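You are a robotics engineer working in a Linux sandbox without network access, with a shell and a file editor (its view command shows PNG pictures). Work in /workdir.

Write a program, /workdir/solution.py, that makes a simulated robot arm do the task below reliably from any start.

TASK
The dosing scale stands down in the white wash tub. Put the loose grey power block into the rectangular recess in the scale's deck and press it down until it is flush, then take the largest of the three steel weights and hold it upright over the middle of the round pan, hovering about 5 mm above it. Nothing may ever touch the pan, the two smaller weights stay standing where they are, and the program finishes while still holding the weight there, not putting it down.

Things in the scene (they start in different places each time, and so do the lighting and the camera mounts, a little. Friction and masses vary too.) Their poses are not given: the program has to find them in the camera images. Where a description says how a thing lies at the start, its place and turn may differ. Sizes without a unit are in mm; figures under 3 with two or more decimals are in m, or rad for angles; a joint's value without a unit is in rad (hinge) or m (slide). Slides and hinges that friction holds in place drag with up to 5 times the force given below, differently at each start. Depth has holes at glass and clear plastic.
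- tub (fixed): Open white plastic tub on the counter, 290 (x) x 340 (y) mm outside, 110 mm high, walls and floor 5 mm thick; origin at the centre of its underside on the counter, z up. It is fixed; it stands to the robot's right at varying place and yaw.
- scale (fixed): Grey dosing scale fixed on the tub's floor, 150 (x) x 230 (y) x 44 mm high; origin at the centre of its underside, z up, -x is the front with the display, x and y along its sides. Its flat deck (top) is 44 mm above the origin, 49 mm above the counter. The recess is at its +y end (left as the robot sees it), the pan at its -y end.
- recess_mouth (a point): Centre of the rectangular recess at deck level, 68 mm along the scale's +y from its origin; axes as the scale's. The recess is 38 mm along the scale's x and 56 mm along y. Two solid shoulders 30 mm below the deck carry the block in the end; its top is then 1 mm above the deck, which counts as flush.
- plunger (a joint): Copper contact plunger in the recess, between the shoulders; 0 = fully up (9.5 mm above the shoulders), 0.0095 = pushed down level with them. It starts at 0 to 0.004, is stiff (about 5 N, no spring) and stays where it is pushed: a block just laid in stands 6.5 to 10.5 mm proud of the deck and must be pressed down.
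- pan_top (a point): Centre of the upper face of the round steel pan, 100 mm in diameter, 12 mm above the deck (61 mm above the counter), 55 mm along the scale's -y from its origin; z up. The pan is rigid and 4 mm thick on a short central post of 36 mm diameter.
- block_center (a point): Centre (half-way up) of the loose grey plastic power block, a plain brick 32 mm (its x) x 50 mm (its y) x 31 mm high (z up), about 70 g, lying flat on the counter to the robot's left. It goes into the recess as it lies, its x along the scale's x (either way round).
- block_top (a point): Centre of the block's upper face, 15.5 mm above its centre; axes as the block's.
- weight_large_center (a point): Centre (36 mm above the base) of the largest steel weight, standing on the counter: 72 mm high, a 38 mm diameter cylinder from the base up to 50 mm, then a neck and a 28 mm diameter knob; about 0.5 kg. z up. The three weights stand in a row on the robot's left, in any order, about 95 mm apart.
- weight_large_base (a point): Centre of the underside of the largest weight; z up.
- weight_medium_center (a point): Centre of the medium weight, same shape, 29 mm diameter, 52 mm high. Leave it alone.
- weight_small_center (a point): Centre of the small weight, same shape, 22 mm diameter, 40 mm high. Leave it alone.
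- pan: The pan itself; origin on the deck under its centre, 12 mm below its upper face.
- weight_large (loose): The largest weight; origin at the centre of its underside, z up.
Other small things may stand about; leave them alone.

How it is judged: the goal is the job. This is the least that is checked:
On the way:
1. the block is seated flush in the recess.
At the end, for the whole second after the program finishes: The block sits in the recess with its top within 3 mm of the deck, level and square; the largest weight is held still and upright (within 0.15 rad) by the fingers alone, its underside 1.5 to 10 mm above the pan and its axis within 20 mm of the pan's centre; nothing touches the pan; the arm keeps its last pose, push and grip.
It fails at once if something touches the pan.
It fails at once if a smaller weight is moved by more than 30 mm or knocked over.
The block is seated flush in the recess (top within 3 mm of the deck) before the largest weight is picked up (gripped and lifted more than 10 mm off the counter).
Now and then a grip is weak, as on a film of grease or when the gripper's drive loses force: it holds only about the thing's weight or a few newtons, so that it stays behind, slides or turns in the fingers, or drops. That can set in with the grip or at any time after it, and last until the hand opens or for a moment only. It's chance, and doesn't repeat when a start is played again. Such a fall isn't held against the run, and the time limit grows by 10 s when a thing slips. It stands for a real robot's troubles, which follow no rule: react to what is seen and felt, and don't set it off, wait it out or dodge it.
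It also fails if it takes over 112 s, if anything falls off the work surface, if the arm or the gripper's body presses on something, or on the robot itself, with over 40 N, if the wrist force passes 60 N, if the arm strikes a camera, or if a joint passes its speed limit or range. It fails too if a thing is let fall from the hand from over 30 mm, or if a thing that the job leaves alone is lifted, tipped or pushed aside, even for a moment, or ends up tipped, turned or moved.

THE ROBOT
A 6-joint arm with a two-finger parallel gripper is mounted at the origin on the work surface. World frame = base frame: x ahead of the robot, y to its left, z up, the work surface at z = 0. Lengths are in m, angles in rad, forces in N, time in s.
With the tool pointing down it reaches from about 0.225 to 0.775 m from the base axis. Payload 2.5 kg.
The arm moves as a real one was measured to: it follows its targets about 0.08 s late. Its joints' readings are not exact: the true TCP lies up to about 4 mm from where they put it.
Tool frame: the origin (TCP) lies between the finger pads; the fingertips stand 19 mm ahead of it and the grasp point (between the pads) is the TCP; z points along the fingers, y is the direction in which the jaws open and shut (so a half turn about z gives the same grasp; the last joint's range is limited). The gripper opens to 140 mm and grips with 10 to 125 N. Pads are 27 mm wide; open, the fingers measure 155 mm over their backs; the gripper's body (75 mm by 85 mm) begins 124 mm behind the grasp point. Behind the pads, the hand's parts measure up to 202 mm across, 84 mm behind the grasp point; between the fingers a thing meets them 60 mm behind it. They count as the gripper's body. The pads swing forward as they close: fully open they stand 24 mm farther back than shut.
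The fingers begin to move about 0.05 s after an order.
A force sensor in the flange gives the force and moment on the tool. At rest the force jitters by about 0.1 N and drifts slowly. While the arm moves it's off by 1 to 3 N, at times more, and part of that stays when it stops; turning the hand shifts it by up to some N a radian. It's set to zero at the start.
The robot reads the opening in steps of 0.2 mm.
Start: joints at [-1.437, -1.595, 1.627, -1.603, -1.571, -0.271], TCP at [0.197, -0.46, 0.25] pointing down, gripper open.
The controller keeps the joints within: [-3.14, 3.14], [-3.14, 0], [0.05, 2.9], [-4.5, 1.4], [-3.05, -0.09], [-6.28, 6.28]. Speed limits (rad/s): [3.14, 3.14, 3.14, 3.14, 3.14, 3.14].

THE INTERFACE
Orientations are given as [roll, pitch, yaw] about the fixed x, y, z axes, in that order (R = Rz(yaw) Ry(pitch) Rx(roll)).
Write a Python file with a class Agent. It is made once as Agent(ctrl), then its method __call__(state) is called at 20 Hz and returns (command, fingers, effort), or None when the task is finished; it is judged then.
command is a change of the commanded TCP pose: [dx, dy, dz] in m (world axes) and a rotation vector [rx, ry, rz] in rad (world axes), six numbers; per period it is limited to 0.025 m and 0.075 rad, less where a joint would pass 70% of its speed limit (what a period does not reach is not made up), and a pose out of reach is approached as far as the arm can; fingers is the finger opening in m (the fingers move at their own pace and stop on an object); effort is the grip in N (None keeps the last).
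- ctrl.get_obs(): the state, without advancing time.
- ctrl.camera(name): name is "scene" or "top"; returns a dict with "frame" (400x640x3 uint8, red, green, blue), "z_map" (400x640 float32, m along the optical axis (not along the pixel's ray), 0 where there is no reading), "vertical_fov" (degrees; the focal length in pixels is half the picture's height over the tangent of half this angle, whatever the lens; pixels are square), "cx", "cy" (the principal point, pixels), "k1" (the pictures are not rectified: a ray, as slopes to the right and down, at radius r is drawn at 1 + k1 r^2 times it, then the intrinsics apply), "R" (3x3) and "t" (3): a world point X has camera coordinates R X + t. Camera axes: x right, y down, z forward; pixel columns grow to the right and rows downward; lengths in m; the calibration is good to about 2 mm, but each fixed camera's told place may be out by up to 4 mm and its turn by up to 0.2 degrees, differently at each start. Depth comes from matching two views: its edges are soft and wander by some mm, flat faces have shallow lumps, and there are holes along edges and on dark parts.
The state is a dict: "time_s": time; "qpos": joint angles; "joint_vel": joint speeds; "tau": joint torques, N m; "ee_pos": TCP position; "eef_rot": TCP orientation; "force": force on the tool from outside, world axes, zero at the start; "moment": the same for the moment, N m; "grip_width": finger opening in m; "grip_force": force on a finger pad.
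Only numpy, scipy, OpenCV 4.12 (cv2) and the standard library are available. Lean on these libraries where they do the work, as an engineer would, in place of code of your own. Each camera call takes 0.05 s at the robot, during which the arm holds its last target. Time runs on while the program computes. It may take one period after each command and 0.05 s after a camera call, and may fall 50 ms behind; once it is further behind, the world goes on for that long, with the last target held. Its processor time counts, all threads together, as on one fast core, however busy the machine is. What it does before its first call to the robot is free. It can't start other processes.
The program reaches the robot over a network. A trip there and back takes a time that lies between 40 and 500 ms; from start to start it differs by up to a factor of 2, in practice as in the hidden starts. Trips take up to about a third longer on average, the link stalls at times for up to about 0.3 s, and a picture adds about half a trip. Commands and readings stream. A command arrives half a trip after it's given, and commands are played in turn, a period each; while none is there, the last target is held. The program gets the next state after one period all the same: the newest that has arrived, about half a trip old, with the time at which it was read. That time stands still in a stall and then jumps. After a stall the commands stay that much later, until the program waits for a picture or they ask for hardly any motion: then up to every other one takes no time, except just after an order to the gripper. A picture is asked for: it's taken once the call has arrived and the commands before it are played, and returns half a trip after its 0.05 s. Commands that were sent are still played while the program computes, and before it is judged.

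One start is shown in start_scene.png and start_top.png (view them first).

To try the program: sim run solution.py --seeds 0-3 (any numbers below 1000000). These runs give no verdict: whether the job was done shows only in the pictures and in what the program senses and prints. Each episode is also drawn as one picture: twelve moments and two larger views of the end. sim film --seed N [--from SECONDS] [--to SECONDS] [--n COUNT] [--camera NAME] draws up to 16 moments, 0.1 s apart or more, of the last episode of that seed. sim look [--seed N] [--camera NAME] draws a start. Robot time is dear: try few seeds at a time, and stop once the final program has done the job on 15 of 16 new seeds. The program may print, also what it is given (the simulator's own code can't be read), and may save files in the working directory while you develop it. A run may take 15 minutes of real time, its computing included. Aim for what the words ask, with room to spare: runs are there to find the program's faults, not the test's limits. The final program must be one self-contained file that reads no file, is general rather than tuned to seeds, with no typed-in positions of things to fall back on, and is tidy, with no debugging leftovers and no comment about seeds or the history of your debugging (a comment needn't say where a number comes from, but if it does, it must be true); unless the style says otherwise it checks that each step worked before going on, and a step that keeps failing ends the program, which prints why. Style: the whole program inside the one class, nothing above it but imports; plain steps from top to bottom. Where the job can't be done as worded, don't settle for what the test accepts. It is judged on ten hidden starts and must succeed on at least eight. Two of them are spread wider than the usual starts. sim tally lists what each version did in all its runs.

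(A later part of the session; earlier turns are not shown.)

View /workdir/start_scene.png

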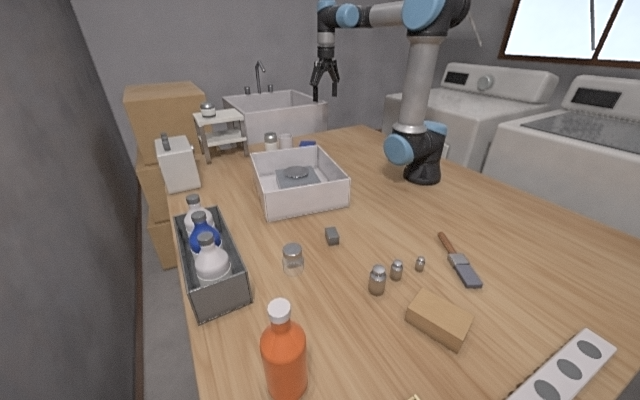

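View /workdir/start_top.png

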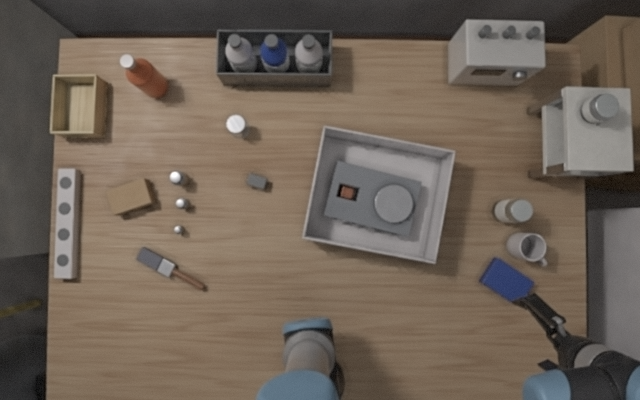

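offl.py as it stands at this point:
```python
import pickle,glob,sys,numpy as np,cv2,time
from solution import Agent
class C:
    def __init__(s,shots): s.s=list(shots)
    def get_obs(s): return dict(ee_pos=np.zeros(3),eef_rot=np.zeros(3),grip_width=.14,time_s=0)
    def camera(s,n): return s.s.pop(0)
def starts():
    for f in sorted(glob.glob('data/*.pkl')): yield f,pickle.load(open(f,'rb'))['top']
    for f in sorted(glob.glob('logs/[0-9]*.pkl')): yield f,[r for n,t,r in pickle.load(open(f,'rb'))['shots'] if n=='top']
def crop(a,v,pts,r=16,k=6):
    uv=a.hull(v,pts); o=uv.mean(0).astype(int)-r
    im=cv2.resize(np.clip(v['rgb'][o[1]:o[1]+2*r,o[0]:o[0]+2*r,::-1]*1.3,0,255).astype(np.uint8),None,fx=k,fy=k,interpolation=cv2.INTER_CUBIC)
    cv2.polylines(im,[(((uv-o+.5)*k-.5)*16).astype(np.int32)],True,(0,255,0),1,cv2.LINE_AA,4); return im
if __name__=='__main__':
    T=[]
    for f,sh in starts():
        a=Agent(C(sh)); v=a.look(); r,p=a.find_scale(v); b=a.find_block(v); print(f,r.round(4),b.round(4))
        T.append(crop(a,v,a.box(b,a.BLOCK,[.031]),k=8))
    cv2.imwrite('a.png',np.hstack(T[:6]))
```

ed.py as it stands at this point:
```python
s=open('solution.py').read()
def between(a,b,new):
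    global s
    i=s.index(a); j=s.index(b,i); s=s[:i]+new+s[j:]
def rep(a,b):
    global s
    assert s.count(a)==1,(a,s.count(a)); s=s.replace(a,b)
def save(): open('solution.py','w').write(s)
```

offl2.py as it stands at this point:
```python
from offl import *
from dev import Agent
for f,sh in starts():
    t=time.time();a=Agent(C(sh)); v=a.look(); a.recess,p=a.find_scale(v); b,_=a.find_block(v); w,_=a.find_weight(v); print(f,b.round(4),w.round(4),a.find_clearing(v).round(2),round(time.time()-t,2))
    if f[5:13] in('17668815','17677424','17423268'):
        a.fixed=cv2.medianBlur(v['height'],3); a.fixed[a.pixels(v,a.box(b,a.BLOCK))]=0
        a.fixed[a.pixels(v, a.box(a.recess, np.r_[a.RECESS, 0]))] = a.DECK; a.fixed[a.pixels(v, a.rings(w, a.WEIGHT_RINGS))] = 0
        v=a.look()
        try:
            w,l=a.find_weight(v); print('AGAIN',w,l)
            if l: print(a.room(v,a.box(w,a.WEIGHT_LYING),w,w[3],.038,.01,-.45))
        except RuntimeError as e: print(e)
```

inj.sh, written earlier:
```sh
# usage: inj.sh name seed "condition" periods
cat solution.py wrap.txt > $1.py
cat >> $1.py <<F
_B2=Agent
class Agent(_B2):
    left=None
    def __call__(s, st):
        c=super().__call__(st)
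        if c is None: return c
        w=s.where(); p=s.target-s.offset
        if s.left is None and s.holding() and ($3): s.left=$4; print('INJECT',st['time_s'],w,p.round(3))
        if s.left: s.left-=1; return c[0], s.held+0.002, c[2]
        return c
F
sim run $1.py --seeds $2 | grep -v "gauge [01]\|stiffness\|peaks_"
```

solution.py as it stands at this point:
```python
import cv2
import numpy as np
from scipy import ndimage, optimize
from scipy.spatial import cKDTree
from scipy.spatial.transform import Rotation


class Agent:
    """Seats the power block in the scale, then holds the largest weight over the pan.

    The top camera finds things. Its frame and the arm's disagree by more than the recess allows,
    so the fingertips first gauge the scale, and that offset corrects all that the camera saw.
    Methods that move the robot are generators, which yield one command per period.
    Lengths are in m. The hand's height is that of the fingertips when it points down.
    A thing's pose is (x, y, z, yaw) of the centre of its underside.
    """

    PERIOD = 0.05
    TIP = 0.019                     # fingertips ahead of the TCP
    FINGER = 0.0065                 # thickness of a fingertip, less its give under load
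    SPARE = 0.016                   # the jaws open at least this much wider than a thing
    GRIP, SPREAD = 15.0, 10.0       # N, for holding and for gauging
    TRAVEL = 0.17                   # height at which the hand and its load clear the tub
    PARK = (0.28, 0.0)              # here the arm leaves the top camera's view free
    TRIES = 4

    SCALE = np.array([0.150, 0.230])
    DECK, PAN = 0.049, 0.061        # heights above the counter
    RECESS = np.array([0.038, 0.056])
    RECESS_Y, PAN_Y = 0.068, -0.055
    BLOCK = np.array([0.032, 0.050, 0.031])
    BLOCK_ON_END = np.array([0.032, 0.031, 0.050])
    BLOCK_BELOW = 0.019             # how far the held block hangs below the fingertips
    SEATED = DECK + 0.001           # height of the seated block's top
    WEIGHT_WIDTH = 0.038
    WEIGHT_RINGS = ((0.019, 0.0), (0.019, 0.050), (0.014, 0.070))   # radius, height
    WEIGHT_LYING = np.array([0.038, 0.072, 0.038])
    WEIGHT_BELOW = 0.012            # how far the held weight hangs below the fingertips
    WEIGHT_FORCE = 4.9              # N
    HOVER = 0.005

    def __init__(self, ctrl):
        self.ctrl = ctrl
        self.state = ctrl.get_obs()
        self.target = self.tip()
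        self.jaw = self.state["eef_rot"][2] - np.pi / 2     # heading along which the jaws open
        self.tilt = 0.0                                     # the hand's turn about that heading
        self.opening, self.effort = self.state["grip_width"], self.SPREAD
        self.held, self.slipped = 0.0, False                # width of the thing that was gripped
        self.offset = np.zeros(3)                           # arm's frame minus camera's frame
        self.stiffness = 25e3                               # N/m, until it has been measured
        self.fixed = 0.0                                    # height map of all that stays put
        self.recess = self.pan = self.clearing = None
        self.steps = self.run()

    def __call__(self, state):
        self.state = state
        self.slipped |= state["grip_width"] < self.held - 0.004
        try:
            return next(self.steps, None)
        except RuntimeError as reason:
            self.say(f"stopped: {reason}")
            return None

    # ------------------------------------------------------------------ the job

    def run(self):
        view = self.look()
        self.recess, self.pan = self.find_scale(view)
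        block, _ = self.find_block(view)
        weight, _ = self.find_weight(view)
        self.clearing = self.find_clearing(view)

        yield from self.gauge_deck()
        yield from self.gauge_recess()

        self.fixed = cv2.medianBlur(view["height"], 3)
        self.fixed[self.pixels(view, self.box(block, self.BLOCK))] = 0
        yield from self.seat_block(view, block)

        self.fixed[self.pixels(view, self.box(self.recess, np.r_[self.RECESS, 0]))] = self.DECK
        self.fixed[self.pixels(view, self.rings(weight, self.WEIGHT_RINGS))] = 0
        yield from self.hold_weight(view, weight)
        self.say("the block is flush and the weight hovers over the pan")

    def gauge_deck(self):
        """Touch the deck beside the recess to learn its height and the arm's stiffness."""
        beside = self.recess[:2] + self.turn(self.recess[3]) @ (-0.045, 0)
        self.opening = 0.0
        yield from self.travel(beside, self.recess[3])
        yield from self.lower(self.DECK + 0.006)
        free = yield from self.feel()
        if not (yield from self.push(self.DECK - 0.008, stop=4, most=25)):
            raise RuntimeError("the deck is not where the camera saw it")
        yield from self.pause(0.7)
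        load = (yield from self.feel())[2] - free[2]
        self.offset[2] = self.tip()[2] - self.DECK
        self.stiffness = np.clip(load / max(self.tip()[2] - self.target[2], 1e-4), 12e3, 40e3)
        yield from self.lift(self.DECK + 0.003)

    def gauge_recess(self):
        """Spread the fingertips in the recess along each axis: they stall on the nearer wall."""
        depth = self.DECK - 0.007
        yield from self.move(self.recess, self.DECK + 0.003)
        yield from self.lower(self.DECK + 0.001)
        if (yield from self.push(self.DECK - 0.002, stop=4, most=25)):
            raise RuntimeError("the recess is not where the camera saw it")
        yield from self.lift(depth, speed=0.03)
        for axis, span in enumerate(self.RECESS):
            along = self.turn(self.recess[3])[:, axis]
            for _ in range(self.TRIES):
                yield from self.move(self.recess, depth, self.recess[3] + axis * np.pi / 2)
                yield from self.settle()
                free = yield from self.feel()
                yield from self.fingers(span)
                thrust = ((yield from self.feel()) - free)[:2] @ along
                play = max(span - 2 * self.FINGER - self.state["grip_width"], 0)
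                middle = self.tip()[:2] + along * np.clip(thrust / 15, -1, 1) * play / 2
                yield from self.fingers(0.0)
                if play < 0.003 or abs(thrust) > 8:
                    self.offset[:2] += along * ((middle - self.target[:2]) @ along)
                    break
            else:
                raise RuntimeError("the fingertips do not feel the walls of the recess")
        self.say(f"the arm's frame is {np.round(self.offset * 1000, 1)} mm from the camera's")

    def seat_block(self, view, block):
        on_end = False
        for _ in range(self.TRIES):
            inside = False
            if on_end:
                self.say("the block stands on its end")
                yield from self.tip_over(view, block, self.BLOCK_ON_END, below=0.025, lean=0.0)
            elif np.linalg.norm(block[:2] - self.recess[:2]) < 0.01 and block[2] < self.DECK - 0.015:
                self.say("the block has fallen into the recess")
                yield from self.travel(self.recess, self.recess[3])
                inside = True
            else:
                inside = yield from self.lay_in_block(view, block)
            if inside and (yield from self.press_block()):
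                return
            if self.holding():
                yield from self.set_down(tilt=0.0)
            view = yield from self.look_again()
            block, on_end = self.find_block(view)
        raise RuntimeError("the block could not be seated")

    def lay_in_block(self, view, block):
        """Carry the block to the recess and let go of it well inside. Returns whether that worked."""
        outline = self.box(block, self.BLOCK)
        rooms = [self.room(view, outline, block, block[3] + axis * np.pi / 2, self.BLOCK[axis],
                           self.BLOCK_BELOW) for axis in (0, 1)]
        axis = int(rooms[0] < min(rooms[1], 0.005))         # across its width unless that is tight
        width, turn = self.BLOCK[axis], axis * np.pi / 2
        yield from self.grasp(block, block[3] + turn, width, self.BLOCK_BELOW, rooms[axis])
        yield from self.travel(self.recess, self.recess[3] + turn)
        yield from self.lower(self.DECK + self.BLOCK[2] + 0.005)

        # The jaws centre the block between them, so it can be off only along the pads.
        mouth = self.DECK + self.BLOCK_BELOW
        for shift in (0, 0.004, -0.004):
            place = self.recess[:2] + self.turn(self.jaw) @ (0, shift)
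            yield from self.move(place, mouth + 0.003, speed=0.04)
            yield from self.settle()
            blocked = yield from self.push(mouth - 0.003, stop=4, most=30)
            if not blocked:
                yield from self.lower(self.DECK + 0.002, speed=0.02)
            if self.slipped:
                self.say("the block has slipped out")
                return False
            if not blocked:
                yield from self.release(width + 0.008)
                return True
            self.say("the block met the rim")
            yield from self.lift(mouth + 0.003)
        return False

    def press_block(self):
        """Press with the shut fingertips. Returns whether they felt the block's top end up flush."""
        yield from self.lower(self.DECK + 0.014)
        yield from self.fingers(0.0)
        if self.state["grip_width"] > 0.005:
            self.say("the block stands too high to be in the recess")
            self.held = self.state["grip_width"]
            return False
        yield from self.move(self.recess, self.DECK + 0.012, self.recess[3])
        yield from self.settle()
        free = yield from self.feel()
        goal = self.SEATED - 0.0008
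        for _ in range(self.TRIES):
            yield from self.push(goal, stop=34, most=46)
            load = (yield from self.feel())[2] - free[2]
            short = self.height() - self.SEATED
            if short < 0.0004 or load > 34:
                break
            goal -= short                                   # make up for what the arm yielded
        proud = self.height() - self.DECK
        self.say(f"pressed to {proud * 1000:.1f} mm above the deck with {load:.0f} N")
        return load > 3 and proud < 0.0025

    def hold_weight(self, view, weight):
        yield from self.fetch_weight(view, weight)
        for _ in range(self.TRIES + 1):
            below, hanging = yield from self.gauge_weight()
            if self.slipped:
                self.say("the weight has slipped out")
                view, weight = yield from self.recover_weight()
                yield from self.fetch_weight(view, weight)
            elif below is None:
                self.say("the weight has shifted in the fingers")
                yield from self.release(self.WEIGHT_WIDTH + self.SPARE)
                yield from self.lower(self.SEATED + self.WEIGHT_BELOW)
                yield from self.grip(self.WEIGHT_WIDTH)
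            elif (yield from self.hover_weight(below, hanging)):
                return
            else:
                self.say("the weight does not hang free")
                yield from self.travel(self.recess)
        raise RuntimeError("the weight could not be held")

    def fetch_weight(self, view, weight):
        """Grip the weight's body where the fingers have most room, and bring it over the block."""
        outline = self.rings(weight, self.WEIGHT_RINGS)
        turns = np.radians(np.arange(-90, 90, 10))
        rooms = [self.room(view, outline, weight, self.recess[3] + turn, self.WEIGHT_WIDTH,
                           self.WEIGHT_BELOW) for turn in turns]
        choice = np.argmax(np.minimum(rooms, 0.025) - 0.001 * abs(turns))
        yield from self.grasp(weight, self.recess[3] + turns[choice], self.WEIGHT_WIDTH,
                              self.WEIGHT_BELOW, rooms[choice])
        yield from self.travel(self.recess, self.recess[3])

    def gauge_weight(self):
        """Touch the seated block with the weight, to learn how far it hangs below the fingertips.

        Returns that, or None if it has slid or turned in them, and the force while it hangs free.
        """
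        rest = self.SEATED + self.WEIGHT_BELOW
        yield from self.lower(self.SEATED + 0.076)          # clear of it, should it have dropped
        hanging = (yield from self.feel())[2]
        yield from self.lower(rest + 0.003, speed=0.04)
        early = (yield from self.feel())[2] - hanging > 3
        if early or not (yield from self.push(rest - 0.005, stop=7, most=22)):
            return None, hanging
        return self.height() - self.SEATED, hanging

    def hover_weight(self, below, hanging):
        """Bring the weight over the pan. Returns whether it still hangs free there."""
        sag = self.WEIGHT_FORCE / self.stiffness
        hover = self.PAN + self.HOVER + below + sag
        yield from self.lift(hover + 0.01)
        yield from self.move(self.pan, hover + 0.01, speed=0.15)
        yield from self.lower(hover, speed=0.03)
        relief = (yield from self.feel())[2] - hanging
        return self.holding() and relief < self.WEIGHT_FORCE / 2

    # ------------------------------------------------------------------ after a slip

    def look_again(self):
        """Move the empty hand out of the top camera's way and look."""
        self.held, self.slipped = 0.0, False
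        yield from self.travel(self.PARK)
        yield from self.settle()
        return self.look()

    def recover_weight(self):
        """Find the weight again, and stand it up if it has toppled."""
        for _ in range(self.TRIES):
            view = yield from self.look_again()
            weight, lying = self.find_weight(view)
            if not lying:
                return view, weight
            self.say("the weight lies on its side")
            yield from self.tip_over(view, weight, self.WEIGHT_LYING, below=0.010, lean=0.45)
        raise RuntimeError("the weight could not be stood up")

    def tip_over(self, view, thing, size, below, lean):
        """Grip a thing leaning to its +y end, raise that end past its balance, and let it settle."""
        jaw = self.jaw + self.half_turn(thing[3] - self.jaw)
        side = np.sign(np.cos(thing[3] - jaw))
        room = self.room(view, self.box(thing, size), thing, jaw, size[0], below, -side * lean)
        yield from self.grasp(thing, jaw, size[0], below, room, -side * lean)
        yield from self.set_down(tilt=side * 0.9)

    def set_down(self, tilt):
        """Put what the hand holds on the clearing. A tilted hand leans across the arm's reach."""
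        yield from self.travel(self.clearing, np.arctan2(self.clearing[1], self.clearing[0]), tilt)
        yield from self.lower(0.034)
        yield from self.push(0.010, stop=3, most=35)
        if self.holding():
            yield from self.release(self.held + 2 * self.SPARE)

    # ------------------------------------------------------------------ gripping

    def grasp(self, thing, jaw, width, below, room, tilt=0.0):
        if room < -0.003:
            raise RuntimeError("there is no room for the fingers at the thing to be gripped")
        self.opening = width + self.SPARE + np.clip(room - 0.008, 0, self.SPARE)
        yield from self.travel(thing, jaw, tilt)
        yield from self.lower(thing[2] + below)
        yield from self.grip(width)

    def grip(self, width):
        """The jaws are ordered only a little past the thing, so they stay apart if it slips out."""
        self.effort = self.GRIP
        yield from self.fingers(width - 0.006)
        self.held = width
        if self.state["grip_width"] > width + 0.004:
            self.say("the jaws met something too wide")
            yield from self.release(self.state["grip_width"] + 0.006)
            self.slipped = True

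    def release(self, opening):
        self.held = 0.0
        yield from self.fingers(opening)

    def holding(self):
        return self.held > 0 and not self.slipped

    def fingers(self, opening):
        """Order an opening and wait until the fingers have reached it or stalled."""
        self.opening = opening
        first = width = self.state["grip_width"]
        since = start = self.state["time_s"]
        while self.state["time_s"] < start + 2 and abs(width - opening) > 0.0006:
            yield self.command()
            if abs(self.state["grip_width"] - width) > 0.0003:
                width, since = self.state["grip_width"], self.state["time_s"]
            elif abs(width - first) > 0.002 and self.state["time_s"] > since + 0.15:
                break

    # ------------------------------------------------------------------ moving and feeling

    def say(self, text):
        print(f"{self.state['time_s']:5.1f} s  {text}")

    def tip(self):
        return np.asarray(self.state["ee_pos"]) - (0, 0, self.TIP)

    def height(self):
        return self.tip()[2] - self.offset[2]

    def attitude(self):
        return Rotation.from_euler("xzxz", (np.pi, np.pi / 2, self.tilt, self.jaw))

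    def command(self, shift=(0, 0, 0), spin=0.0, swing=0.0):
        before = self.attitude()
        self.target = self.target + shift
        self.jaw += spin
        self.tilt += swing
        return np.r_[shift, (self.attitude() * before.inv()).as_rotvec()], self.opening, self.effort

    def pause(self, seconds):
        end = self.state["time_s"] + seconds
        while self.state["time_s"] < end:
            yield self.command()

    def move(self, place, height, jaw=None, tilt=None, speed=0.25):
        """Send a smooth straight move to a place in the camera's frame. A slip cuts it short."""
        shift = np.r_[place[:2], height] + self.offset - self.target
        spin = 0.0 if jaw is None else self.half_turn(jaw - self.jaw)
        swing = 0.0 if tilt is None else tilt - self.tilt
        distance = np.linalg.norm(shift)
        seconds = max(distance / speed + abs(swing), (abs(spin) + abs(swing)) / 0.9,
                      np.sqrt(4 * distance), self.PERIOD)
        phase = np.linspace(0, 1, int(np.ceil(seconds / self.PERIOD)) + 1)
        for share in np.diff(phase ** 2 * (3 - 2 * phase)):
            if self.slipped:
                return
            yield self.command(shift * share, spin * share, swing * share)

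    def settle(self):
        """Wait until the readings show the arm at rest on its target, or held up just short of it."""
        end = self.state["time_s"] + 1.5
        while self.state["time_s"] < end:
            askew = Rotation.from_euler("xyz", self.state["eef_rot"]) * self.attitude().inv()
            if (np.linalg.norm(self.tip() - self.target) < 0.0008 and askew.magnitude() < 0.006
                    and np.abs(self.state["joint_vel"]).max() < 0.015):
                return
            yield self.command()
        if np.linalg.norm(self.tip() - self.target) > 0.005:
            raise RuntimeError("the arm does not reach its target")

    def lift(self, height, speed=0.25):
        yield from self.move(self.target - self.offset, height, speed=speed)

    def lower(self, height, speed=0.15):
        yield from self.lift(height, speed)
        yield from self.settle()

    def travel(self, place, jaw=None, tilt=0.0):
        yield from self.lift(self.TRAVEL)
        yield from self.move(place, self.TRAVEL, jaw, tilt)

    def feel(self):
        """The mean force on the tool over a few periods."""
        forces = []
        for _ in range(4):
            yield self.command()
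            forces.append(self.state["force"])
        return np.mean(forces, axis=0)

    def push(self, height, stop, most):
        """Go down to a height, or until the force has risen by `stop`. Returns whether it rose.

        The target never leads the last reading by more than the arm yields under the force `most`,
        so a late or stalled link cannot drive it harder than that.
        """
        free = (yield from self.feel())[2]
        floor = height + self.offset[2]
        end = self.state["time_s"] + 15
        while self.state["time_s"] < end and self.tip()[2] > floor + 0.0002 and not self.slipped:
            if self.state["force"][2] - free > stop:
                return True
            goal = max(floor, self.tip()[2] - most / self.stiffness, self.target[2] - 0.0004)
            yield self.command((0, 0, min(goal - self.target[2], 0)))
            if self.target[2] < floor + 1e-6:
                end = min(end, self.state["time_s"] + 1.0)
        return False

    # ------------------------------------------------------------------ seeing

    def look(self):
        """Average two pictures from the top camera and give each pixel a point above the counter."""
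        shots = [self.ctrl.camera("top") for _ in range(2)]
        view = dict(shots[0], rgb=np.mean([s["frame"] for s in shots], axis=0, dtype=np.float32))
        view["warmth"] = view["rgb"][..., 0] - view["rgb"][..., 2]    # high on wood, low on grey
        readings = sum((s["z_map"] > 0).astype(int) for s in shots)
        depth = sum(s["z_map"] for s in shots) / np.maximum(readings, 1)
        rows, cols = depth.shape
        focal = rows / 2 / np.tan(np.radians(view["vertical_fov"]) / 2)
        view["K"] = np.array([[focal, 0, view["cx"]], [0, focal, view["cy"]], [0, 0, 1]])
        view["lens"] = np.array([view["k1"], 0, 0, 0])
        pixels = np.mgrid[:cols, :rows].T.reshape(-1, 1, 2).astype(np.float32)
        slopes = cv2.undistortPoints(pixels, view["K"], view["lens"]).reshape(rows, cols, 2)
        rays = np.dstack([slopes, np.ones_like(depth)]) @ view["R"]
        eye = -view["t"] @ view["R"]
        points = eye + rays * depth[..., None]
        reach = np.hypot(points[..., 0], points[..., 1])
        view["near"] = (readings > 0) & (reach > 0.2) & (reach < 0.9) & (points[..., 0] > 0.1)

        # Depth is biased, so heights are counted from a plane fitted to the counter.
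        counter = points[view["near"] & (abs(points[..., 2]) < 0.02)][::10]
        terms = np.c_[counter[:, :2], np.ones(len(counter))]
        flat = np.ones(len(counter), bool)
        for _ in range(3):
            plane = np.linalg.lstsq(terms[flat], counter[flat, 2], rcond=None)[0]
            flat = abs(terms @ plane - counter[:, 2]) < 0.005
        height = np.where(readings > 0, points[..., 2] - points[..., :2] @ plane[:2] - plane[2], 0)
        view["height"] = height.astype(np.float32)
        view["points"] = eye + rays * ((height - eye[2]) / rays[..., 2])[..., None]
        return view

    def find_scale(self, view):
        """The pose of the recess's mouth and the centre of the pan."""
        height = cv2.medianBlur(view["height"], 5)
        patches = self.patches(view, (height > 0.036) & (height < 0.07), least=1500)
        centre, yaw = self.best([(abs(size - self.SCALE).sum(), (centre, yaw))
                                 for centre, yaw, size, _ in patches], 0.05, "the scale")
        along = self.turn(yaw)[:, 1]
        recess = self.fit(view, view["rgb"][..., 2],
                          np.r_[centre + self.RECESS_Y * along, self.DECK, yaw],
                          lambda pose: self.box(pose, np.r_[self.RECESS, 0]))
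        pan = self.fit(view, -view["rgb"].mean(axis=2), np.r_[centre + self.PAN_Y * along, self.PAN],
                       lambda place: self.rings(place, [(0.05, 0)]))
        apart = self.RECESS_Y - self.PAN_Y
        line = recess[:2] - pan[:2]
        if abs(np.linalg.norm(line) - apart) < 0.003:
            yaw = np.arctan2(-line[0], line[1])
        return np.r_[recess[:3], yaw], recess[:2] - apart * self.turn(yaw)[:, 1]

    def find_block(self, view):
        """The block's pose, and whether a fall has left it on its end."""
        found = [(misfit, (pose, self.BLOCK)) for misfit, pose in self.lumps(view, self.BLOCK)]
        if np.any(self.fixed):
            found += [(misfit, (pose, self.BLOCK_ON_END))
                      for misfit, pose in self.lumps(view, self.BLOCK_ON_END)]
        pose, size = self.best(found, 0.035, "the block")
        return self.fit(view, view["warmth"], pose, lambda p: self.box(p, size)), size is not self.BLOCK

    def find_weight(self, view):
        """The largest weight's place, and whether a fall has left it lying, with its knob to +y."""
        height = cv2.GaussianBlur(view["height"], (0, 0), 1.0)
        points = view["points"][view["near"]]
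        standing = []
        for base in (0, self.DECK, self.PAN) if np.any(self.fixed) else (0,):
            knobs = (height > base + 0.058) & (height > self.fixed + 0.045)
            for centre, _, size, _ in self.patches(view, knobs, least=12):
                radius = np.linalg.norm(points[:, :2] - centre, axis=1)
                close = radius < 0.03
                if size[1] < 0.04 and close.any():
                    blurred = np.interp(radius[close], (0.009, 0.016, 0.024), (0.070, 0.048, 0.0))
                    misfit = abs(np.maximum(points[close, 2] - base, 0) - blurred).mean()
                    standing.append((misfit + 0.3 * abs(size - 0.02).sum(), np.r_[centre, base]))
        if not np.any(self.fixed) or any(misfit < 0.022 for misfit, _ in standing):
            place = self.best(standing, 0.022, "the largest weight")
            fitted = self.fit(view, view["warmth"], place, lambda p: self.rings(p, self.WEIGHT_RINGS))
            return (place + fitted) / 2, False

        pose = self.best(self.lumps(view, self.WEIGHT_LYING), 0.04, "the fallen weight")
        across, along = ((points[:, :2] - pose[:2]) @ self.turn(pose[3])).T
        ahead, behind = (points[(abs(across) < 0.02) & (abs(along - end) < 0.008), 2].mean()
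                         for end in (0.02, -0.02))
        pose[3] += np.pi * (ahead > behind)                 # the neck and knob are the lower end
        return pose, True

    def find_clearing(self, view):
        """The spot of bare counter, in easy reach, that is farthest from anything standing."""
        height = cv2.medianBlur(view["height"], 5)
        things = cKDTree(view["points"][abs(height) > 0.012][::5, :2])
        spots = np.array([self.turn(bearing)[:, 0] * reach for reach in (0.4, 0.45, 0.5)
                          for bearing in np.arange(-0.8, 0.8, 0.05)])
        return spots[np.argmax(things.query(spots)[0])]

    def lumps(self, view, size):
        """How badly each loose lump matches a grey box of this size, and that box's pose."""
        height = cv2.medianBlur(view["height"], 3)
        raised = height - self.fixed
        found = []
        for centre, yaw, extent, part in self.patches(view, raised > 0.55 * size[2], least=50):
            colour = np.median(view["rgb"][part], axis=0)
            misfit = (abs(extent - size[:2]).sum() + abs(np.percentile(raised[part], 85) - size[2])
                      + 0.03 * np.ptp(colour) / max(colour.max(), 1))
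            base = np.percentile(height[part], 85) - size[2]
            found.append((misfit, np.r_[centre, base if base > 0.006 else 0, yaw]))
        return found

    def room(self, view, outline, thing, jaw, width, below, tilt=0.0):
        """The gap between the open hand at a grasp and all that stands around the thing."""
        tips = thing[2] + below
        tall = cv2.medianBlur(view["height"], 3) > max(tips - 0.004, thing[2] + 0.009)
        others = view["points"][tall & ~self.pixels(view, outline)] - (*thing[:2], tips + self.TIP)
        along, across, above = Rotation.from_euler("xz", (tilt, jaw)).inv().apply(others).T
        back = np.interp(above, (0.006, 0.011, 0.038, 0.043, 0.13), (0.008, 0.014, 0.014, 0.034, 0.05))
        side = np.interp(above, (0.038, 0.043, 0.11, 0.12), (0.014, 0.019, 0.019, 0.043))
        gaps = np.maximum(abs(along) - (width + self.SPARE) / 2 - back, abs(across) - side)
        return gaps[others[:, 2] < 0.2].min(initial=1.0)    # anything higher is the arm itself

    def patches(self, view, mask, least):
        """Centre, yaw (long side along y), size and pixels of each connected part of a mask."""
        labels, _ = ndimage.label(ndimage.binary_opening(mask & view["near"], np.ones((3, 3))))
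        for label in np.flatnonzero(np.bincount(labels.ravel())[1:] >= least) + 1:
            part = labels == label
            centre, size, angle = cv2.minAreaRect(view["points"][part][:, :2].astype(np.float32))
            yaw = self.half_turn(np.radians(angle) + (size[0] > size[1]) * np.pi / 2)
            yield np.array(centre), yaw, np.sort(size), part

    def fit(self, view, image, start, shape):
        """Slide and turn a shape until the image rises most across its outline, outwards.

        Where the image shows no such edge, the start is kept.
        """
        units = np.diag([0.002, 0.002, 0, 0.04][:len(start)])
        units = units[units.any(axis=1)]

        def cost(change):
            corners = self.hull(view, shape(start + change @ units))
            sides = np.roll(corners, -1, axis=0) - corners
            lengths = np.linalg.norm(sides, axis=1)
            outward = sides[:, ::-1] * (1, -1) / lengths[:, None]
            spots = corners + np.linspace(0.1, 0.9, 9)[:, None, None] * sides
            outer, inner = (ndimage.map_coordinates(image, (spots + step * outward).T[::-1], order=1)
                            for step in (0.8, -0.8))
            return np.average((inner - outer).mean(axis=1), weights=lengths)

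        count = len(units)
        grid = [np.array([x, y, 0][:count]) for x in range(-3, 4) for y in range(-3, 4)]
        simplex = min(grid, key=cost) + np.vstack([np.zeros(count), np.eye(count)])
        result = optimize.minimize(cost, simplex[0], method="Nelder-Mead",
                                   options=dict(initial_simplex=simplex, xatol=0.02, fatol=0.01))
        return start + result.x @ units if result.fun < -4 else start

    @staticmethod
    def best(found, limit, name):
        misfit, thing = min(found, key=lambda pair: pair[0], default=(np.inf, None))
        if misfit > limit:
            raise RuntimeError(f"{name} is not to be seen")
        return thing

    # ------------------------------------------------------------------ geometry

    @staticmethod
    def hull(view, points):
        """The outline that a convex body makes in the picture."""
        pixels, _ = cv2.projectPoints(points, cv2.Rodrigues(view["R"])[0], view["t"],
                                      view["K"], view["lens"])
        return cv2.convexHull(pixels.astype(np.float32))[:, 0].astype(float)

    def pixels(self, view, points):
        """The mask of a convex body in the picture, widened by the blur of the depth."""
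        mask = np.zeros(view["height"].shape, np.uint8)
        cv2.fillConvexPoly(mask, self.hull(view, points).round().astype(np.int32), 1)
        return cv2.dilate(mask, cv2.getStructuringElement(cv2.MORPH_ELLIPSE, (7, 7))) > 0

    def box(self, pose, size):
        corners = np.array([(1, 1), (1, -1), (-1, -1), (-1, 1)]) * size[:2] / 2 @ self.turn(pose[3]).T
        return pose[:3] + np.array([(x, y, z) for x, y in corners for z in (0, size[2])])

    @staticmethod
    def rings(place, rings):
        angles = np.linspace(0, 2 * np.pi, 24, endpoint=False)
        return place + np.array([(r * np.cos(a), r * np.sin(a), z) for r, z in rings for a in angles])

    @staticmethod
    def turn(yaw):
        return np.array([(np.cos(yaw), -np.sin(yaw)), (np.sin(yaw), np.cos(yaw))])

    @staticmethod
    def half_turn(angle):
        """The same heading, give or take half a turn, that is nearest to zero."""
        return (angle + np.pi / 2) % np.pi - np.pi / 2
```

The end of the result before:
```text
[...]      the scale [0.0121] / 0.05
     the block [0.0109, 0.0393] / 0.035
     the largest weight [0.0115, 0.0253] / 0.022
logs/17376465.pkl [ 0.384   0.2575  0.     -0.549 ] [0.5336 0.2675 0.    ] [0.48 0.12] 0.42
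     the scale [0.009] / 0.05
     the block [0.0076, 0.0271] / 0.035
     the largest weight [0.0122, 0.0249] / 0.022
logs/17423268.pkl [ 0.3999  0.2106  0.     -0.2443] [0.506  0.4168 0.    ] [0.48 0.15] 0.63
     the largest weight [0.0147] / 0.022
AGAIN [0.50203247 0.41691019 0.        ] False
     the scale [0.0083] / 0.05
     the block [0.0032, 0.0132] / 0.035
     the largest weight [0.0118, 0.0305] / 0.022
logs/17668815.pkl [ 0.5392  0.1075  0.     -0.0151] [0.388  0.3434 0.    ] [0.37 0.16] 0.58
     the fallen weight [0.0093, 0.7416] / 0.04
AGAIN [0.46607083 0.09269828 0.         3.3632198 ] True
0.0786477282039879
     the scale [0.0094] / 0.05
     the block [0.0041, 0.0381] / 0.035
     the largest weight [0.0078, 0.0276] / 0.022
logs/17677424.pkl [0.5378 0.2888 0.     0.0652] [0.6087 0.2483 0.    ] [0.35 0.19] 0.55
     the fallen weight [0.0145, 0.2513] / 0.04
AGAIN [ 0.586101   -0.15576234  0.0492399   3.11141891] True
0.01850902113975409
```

```bash
cd /workdir; cat > o3.py <<'E'
from offl import *
for f,sh in list(starts())[:14]:
    a=Agent(C(sh)); v=a.look()
    print([(round(float(m),4),p[:3].round(2).tolist()) for m,p in sorted(a.lumps(v,a.BLOCK),key=lambda x:x[0])[:4]])
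E
python3 o3.py
```

```text
[(0.0047, [0.54, 0.11, 0.0]), (0.0153, [0.31, 0.47, 0.0]), (0.0386, [0.59, 0.37, 0.01]), (0.0397, [0.43, -0.2, 0.02])]
[(0.0023, [0.58, 0.18, 0.0]), (0.0242, [0.34, 0.45, 0.0]), (0.0431, [0.58, 0.33, 0.01]), (0.0493, [0.45, 0.24, 0.03])]
[(0.0093, [0.54, 0.2, 0.0]), (0.0184, [0.34, 0.39, 0.0]), (0.0398, [0.6, 0.35, 0.01]), (0.0485, [0.55, 0.34, 0.0])]
[(0.0084, [0.37, 0.31, 0.0]), (0.0276, [0.31, 0.48, 0.0]), (0.0433, [0.44, 0.32, 0.01]), (0.0497, [0.42, -0.01, 0.03])]
[(0.0097, [0.48, 0.15, 0.0]), (0.0208, [0.27, 0.45, 0.0]), (0.0224, [0.28, 0.52, 0.0]), (0.0409, [0.64, 0.38, 0.01])]
[(0.0039, [0.54, 0.29, 0.0]), (0.0128, [0.3, 0.47, 0.0]), (0.0385, [0.57, 0.38, 0.01]), (0.0487, [0.61, 0.25, 0.04])]
[(0.0114, [0.54, 0.2, 0.0]), (0.0188, [0.34, 0.39, 0.0]), (0.0398, [0.6, 0.35, 0.01]), (0.0467, [0.48, 0.43, 0.03])]
[(0.0104, [0.37, 0.31, 0.0]), (0.0158, [0.32, 0.48, 0.0]), (0.0443, [0.3, 0.41, 0.0]), (0.0447, [0.44, 0.32, 0.01])]
[(0.0024, [0.58, 0.18, 0.0]), (0.0333, [0.34, 0.46, 0.0]), (0.0457, [0.58, 0.33, 0.01]), (0.0522, [0.44, 0.24, 0.03])]
[(0.0032, [0.54, 0.11, 0.0]), (0.0132, [0.31, 0.47, 0.0]), (0.0391, [0.59, 0.37, 0.01]), (0.044, [0.44, -0.36, 0.03])]
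[(0.0041, [0.54, 0.29, 0.0]), (0.0381, [0.29, 0.47, 0.0]), (0.0415, [0.57, 0.37, 0.01]), (0.0497, [0.61, 0.25, 0.04])]
[(0.012, [0.48, 0.15, 0.0]), (0.0186, [0.28, 0.51, 0.0]), (0.028, [0.27, 0.45, 0.0]), (0.0413, [0.64, 0.38, 0.01])]
[(0.0109, [0.38, 0.26, 0.0]), (0.0393, [0.52, 0.37, 0.02]), (0.0482, [0.34, 0.45, 0.0]), (0.0568, [0.54, 0.27, 0.04])]
[(0.0076, [0.4, 0.21, 0.0]), (0.0271, [0.32, 0.42, 0.0]), (0.0434, [0.42, 0.35, 0.02]), (0.0465, [0.51, 0.43, 0.04])]
```

```bash
cd /workdir; python3 - <<'E'
from ed import *
rep("raised > 0.55 * size[2]","raised > 0.65 * size[2]")
rep('''            misfit = (abs(extent - size[:2]).sum() + abs(np.percentile(raised[part], 85) - size[2])
                      + 0.03 * np.ptp(colour) / max(colour.max(), 1))''','''            misfit = (abs(extent - size[:2]).sum() + 0.03 * np.ptp(colour) / max(colour.max(), 1)
                      + 2 * abs(np.percentile(raised[part], 85) - size[2]))''')
rep('self.WEIGHT_LYING), 0.04,','self.WEIGHT_LYING), 0.05,')
rep('self.best(found, 0.035,','self.best(found, 0.04,')
save()
E
python3 o3.py; cat solution.py wrap.txt > dev.py; python3 offl2.py | grep -A1 "fallen"
bash inj.sh iA 2 "'lay_in_block/travel/move' in w and p[1]<0.14" 4 > A.txt &
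bash inj.sh iB 3 "'fetch_weight/travel/move' in w and p[1]<0.2" 4 > B.txt &
bash inj.sh iC 5 "'gauge_weight/lower' in w and p[2]<0.15" 4 > C.txt &
wait; cat A.txt B.txt C.txt
```

```text
[(0.0105, [0.54, 0.11, 0.0]), (0.0536, [0.59, 0.37, 0.01]), (0.0657, [0.43, -0.2, 0.02]), (0.0911, [0.87, -0.03, 0.03])]
[(0.0064, [0.58, 0.18, 0.0]), (0.0585, [0.58, 0.33, 0.01]), (0.0863, [0.44, 0.24, 0.03]), (0.0958, [0.64, -0.04, 0.04])]
[(0.0129, [0.54, 0.2, 0.0]), (0.048, [0.34, 0.39, 0.0]), (0.0603, [0.6, 0.35, 0.01]), (0.086, [0.48, 0.43, 0.04])]
[(0.0052, [0.37, 0.31, 0.0]), (0.0614, [0.44, 0.31, 0.01]), (0.0768, [0.42, -0.01, 0.03]), (0.0909, [0.58, 0.38, 0.04])]
[(0.0102, [0.48, 0.15, 0.0]), (0.0502, [0.26, 0.45, 0.0]), (0.0579, [0.64, 0.38, 0.01]), (0.082, [0.42, 0.44, 0.03])]
[(0.0088, [0.54, 0.29, 0.0]), (0.0592, [0.57, 0.37, 0.01]), (0.0855, [0.61, 0.25, 0.04]), (0.0875, [0.6, -0.01, 0.03])]
[(0.0118, [0.54, 0.2, 0.0]), (0.047, [0.34, 0.39, 0.0]), (0.0528, [0.6, 0.35, 0.01]), (0.0782, [0.48, 0.43, 0.03])]
[(0.0073, [0.37, 0.3, 0.0]), (0.0668, [0.44, 0.32, 0.02]), (0.0907, [0.58, 0.38, 0.04]), (0.0925, [0.42, -0.03, 0.03])]
[(0.0069, [0.58, 0.18, 0.0]), (0.0618, [0.58, 0.33, 0.01]), (0.0831, [0.45, 0.24, 0.03]), (0.094, [0.58, -0.03, 0.04])]
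[(0.0047, [0.54, 0.11, 0.0]), (0.0555, [0.59, 0.37, 0.01]), (0.0829, [0.87, -0.03, 0.03]), (0.0897, [0.43, -0.18, 0.04])]
[(0.0054, [0.54, 0.29, 0.0]), (0.0605, [0.56, 0.37, 0.01]), (0.0897, [0.61, 0.25, 0.04]), (0.1009, [0.71, 0.23, 0.04])]
[(0.016, [0.48, 0.15, 0.0]), (0.0555, [0.64, 0.38, 0.01]), (0.0807, [0.42, 0.44, 0.03]), (0.0978, [0.69, 0.22, 0.04])]
[(0.0046, [0.38, 0.25, 0.0]), (0.0581, [0.53, 0.36, 0.02]), (0.0932, [0.54, 0.27, 0.04]), (0.1, [0.69, 0.19, 0.04])]
[(0.0085, [0.4, 0.21, 0.0]), (0.0641, [0.42, 0.35, 0.02]), (0.0841, [0.51, 0.43, 0.04]), (0.0992, [0.37, 0.05, 0.03])]
     the fallen weight [0.0191, 1.2633] / 0.05
AGAIN [0.46549344 0.09330821 0.         3.38389511] True
--
     the fallen weight [0.0241, 0.4294] / 0.05
AGAIN [ 0.58494681 -0.1537677   0.04931072  3.00831649] True
seed 2: stopped at 1.00 s: the program stopped with an error, or used up its computing time (1.0 s)
  peaks (forces smoothed over 0.04 s; joint_speed as a share of its limit): {'wrist_N': 0.03, 'joint_speed': 0.0}
  printed:
    Traceback (most recent call last):
      File "/workdir/iA.py", line 644, in __call__
        c=super().__call__(st)
      File "/workdir/iA.py", line 633, in __call__
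        c=super().__call__(st)
      File "/workdir/iA.py", line 60, in __call__
        return next(self.steps, None)
      File "/workdir/iA.py", line 74, in run
        yield from self.gauge_deck()
      File "/workdir/iA.py", line 90, in gauge_deck
        yield from self.travel(beside, self.recess[3])
      File "/workdir/iA.py", line 391, in travel
        yield from self.lift(self.TRAVEL)
      File "/workdir/iA.py", line 384, in lift
        yield from self.move(self.target - self.offset, height, speed=speed)
      File "/workdir/iA.py", line 369, in move
        yield self.command(shift * share, spin * share, swing * share)
              ~~~~~~~~~~~~^^^^^^^^^^^^^^^^^^^^^^^^^^^^^^^^^^^^^^^^^^^^
      File "/workdir/iA.py", line 346, in command
        before = self.attitude()
      File "/workdir/iA.py", line 343, in attitude
        return Rotation.from_euler("xzxz", (np.pi, np.pi / 2, self.tilt, self.jaw))
               ~~~~~~~~~~~~~~~~~~~^^^^^^^^^^^^^^^^^^^^^^^^^^^^^^^^^^^^^^^^^^^^^^^^^
      File "scipy/spatial/transform/_rotation.pyx", line 1413, in scipy.spatial.transform._rotation.Rotation.from_euler
    ValueError: Expected axis specification to be a non-empty string of upto 3 characters, got xzxz
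         the scale [0.0079] / 0.05
         the block [0.0069, 0.0618] / 0.04
         the largest weight [0.0097, 0.0309] / 0.022
1 run
seed 3: stopped at 0.77 s: the program stopped with an error, or used up its computing time (0.77 s)
  peaks (forces smoothed over 0.04 s; joint_speed as a share of its limit): {'wrist_N': 0.03, 'joint_speed': 0.0}
  printed:
    Traceback (most recent call last):
      File "/workdir/iB.py", line 644, in __call__
        c=super().__call__(st)
      File "/workdir/iB.py", line 633, in __call__
        c=super().__call__(st)
      File "/workdir/iB.py", line 60, in __call__
        return next(self.steps, None)
      File "/workdir/iB.py", line 74, in run
        yield from self.gauge_deck()
      File "/workdir/iB.py", line 90, in gauge_deck
        yield from self.travel(beside, self.recess[3])
      File "/workdir/iB.py", line 391, in travel
        yield from self.lift(self.TRAVEL)
      File "/workdir/iB.py", line 384, in lift
        yield from self.move(self.target - self.offset, height, speed=speed)
      File "/workdir/iB.py", line 369, in move
        yield self.command(shift * share, spin * share, swing * share)
              ~~~~~~~~~~~~^^^^^^^^^^^^^^^^^^^^^^^^^^^^^^^^^^^^^^^^^^^^
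      File "/workdir/iB.py", line 346, in command
        before = self.attitude()
      File "/workdir/iB.py", line 343, in attitude
        return Rotation.from_euler("xzxz", (np.pi, np.pi / 2, self.tilt, self.jaw))
               ~~~~~~~~~~~~~~~~~~~^^^^^^^^^^^^^^^^^^^^^^^^^^^^^^^^^^^^^^^^^^^^^^^^^
      File "scipy/spatial/transform/_rotation.pyx", line 1413, in scipy.spatial.transform._rotation.Rotation.from_euler
    ValueError: Expected axis specification to be a non-empty string of upto 3 characters, got xzxz
         the scale [0.0083] / 0.05
         the block [0.0047, 0.0555] / 0.04
         the largest weight [0.0118, 0.0305] / 0.022
1 run
seed 5: stopped at 1.15 s: the program stopped with an error, or used up its computing time (1.15 s)
  peaks (forces smoothed over 0.04 s; joint_speed as a share of its limit): {'wrist_N': 0.03, 'joint_speed': 0.0}
  printed:
    Traceback (most recent call last):
      File "/workdir/iC.py", line 644, in __call__
        c=super().__call__(st)
      File "/workdir/iC.py", line 633, in __call__
        c=super().__call__(st)
      File "/workdir/iC.py", line 60, in __call__
        return next(self.steps, None)
      File "/workdir/iC.py", line 74, in run
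        yield from self.gauge_deck()
      File "/workdir/iC.py", line 90, in gauge_deck
        yield from self.travel(beside, self.recess[3])
      File "/workdir/iC.py", line 391, in travel
        yield from self.lift(self.TRAVEL)
      File "/workdir/iC.py", line 384, in lift
        yield from self.move(self.target - self.offset, height, speed=speed)
      File "/workdir/iC.py", line 369, in move
        yield self.command(shift * share, spin * share, swing * share)
              ~~~~~~~~~~~~^^^^^^^^^^^^^^^^^^^^^^^^^^^^^^^^^^^^^^^^^^^^
      File "/workdir/iC.py", line 346, in command
        before = self.attitude()
      File "/workdir/iC.py", line 343, in attitude
        return Rotation.from_euler("xzxz", (np.pi, np.pi / 2, self.tilt, self.jaw))
               ~~~~~~~~~~~~~~~~~~~^^^^^^^^^^^^^^^^^^^^^^^^^^^^^^^^^^^^^^^^^^^^^^^^^
      File "scipy/spatial/transform/_rotation.pyx", line 1413, in scipy.spatial.transform._rotation.Rotation.from_euler
    ValueError: Expected axis specification to be a non-empty string of upto 3 characters, got xzxz
         the scale [0.0094] / 0.05
         the block [0.0054, 0.0605] / 0.04
         the largest weight [0.0078, 0.0276] / 0.022
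1 run
```

```bash
cd /workdir; python3 - <<'E'
from ed import *
rep("raised > 0.65 * size[2]","raised > 0.02")
rep('Rotation.from_euler("xzxz", (np.pi, np.pi / 2, self.tilt, self.jaw))','Rotation.from_euler("xyz", (np.pi, -self.tilt, self.jaw + np.pi / 2))')
save()
E
bash inj.sh iA 2 "'lay_in_block/travel/move' in w and p[1]<0.14" 4 > A.txt &
bash inj.sh iB 3 "'fetch_weight/travel/move' in w and p[1]<0.2" 4 > B.txt &
bash inj.sh iC 5 "'gauge_weight/lower' in w and p[2]<0.15" 4 > C.txt &
wait; cat A.txt B.txt C.txt
```

```text
seed 2: ran (63.66 s, 0.31 s of it while the program computed)
  peaks (forces smoothed over 0.04 s; joint_speed as a share of its limit): {'wrist_N': 23.34, 'joint_speed': 0.57}
  printed:
         the scale [0.0079] / 0.05
         the block [0.0065, 0.0618] / 0.04
         the largest weight [0.0097, 0.0309] / 0.022
     19.0 s  the arm's frame is [-8.5 -2.7 -0.8] mm from the camera's
         grasp [ 0.581  0.175  0.    -0.141] room 0.060 k 16631
    INJECT 24.6583 seat_block/lay_in_block/travel/move [0.586 0.131 0.17 ]
     26.2 s  the block has slipped out
         the block [0.0076, 0.0597] / 0.04
         grasp [ 0.588  0.135  0.    -0.273] room 0.066 k 16631
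     47.2 s  pressed to 1.1 mm above the deck with 11 N
         grasp [0.446 0.241 0.   ] room 0.040 k 16631
         below 0.0126
     61.1 s  the block is flush and the weight hovers over the pan
    logs/18118163.pkl
seed 2 drawn, picture: /workdir/pics/film_24_2.png
1 run
seed 3: ran (73.65 s, 0.42 s of it while the program computed)
  peaks (forces smoothed over 0.04 s; joint_speed as a share of its limit): {'wrist_N': 24.0, 'joint_speed': 0.56}
  printed:
         the scale [0.0083] / 0.05
         the block [0.0047, 0.0555] / 0.04
         the largest weight [0.0118, 0.0305] / 0.022
     17.1 s  the arm's frame is [-3.5  1.4 -0.9] mm from the camera's
         grasp [ 0.539  0.108  0.    -0.015] room 0.102 k 18635
     34.2 s  pressed to 1.1 mm above the deck with 12 N
         grasp [0.388 0.343 0.   ] room 0.044 k 18635
    INJECT 40.9833 hold_weight/fetch_weight/travel/move [0.44  0.189 0.17 ]
         below None
     42.7 s  the weight has slipped out
         the fallen weight [0.008, 1.2668] / 0.05
     44.1 s  the weight lies on its side
         grasp [0.467 0.092 0.    3.488] room 0.072 k 18635
         the largest weight [0.0077] / 0.022
         grasp [0.367 0.156 0.   ] room 0.071 k 18635
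         below 0.0126
     71.3 s  the block is flush and the weight hovers over the pan
    logs/18133855.pkl
seed 3 drawn, picture: /workdir/pics/film_23_3.png
1 run
seed 5: ran (73.42 s, 0.49 s of it while the program computed)
  peaks (forces smoothed over 0.04 s; joint_speed as a share of its limit): {'wrist_N': 18.28, 'joint_speed': 0.59}
  printed:
         the scale [0.0094] / 0.05
         the block [0.0051, 0.0603] / 0.04
         the largest weight [0.0078, 0.0276] / 0.022
     19.0 s  the arm's frame is [-2.2 -2.4 -1. ] mm from the camera's
         grasp [0.538 0.289 0.    0.066] room 0.021 k 19068
     38.1 s  pressed to 1.1 mm above the deck with 13 N
         grasp [0.609 0.248 0.   ] room 0.031 k 19068
         below None
     44.4 s  the weight has slipped out
         the largest weight [0.0068, 0.0513] / 0.022
         grasp [0.61  0.247 0.   ] room 0.028 k 19068
    INJECT 54.55 hold_weight/gauge_weight/gauge_weight/lower/lift/move [ 0.585 -0.109  0.144]
         below None
     56.0 s  the weight has slipped out
         the largest weight [0.0083, 0.0169] / 0.022
         grasp [ 0.584 -0.105  0.049] room 0.065 k 19068
         below 0.0113
     70.9 s  the block is flush and the weight hovers over the pan
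    logs/18149311.pkl
seed 5 drawn, picture: /workdir/pics/film_25_5.png
1 run
```

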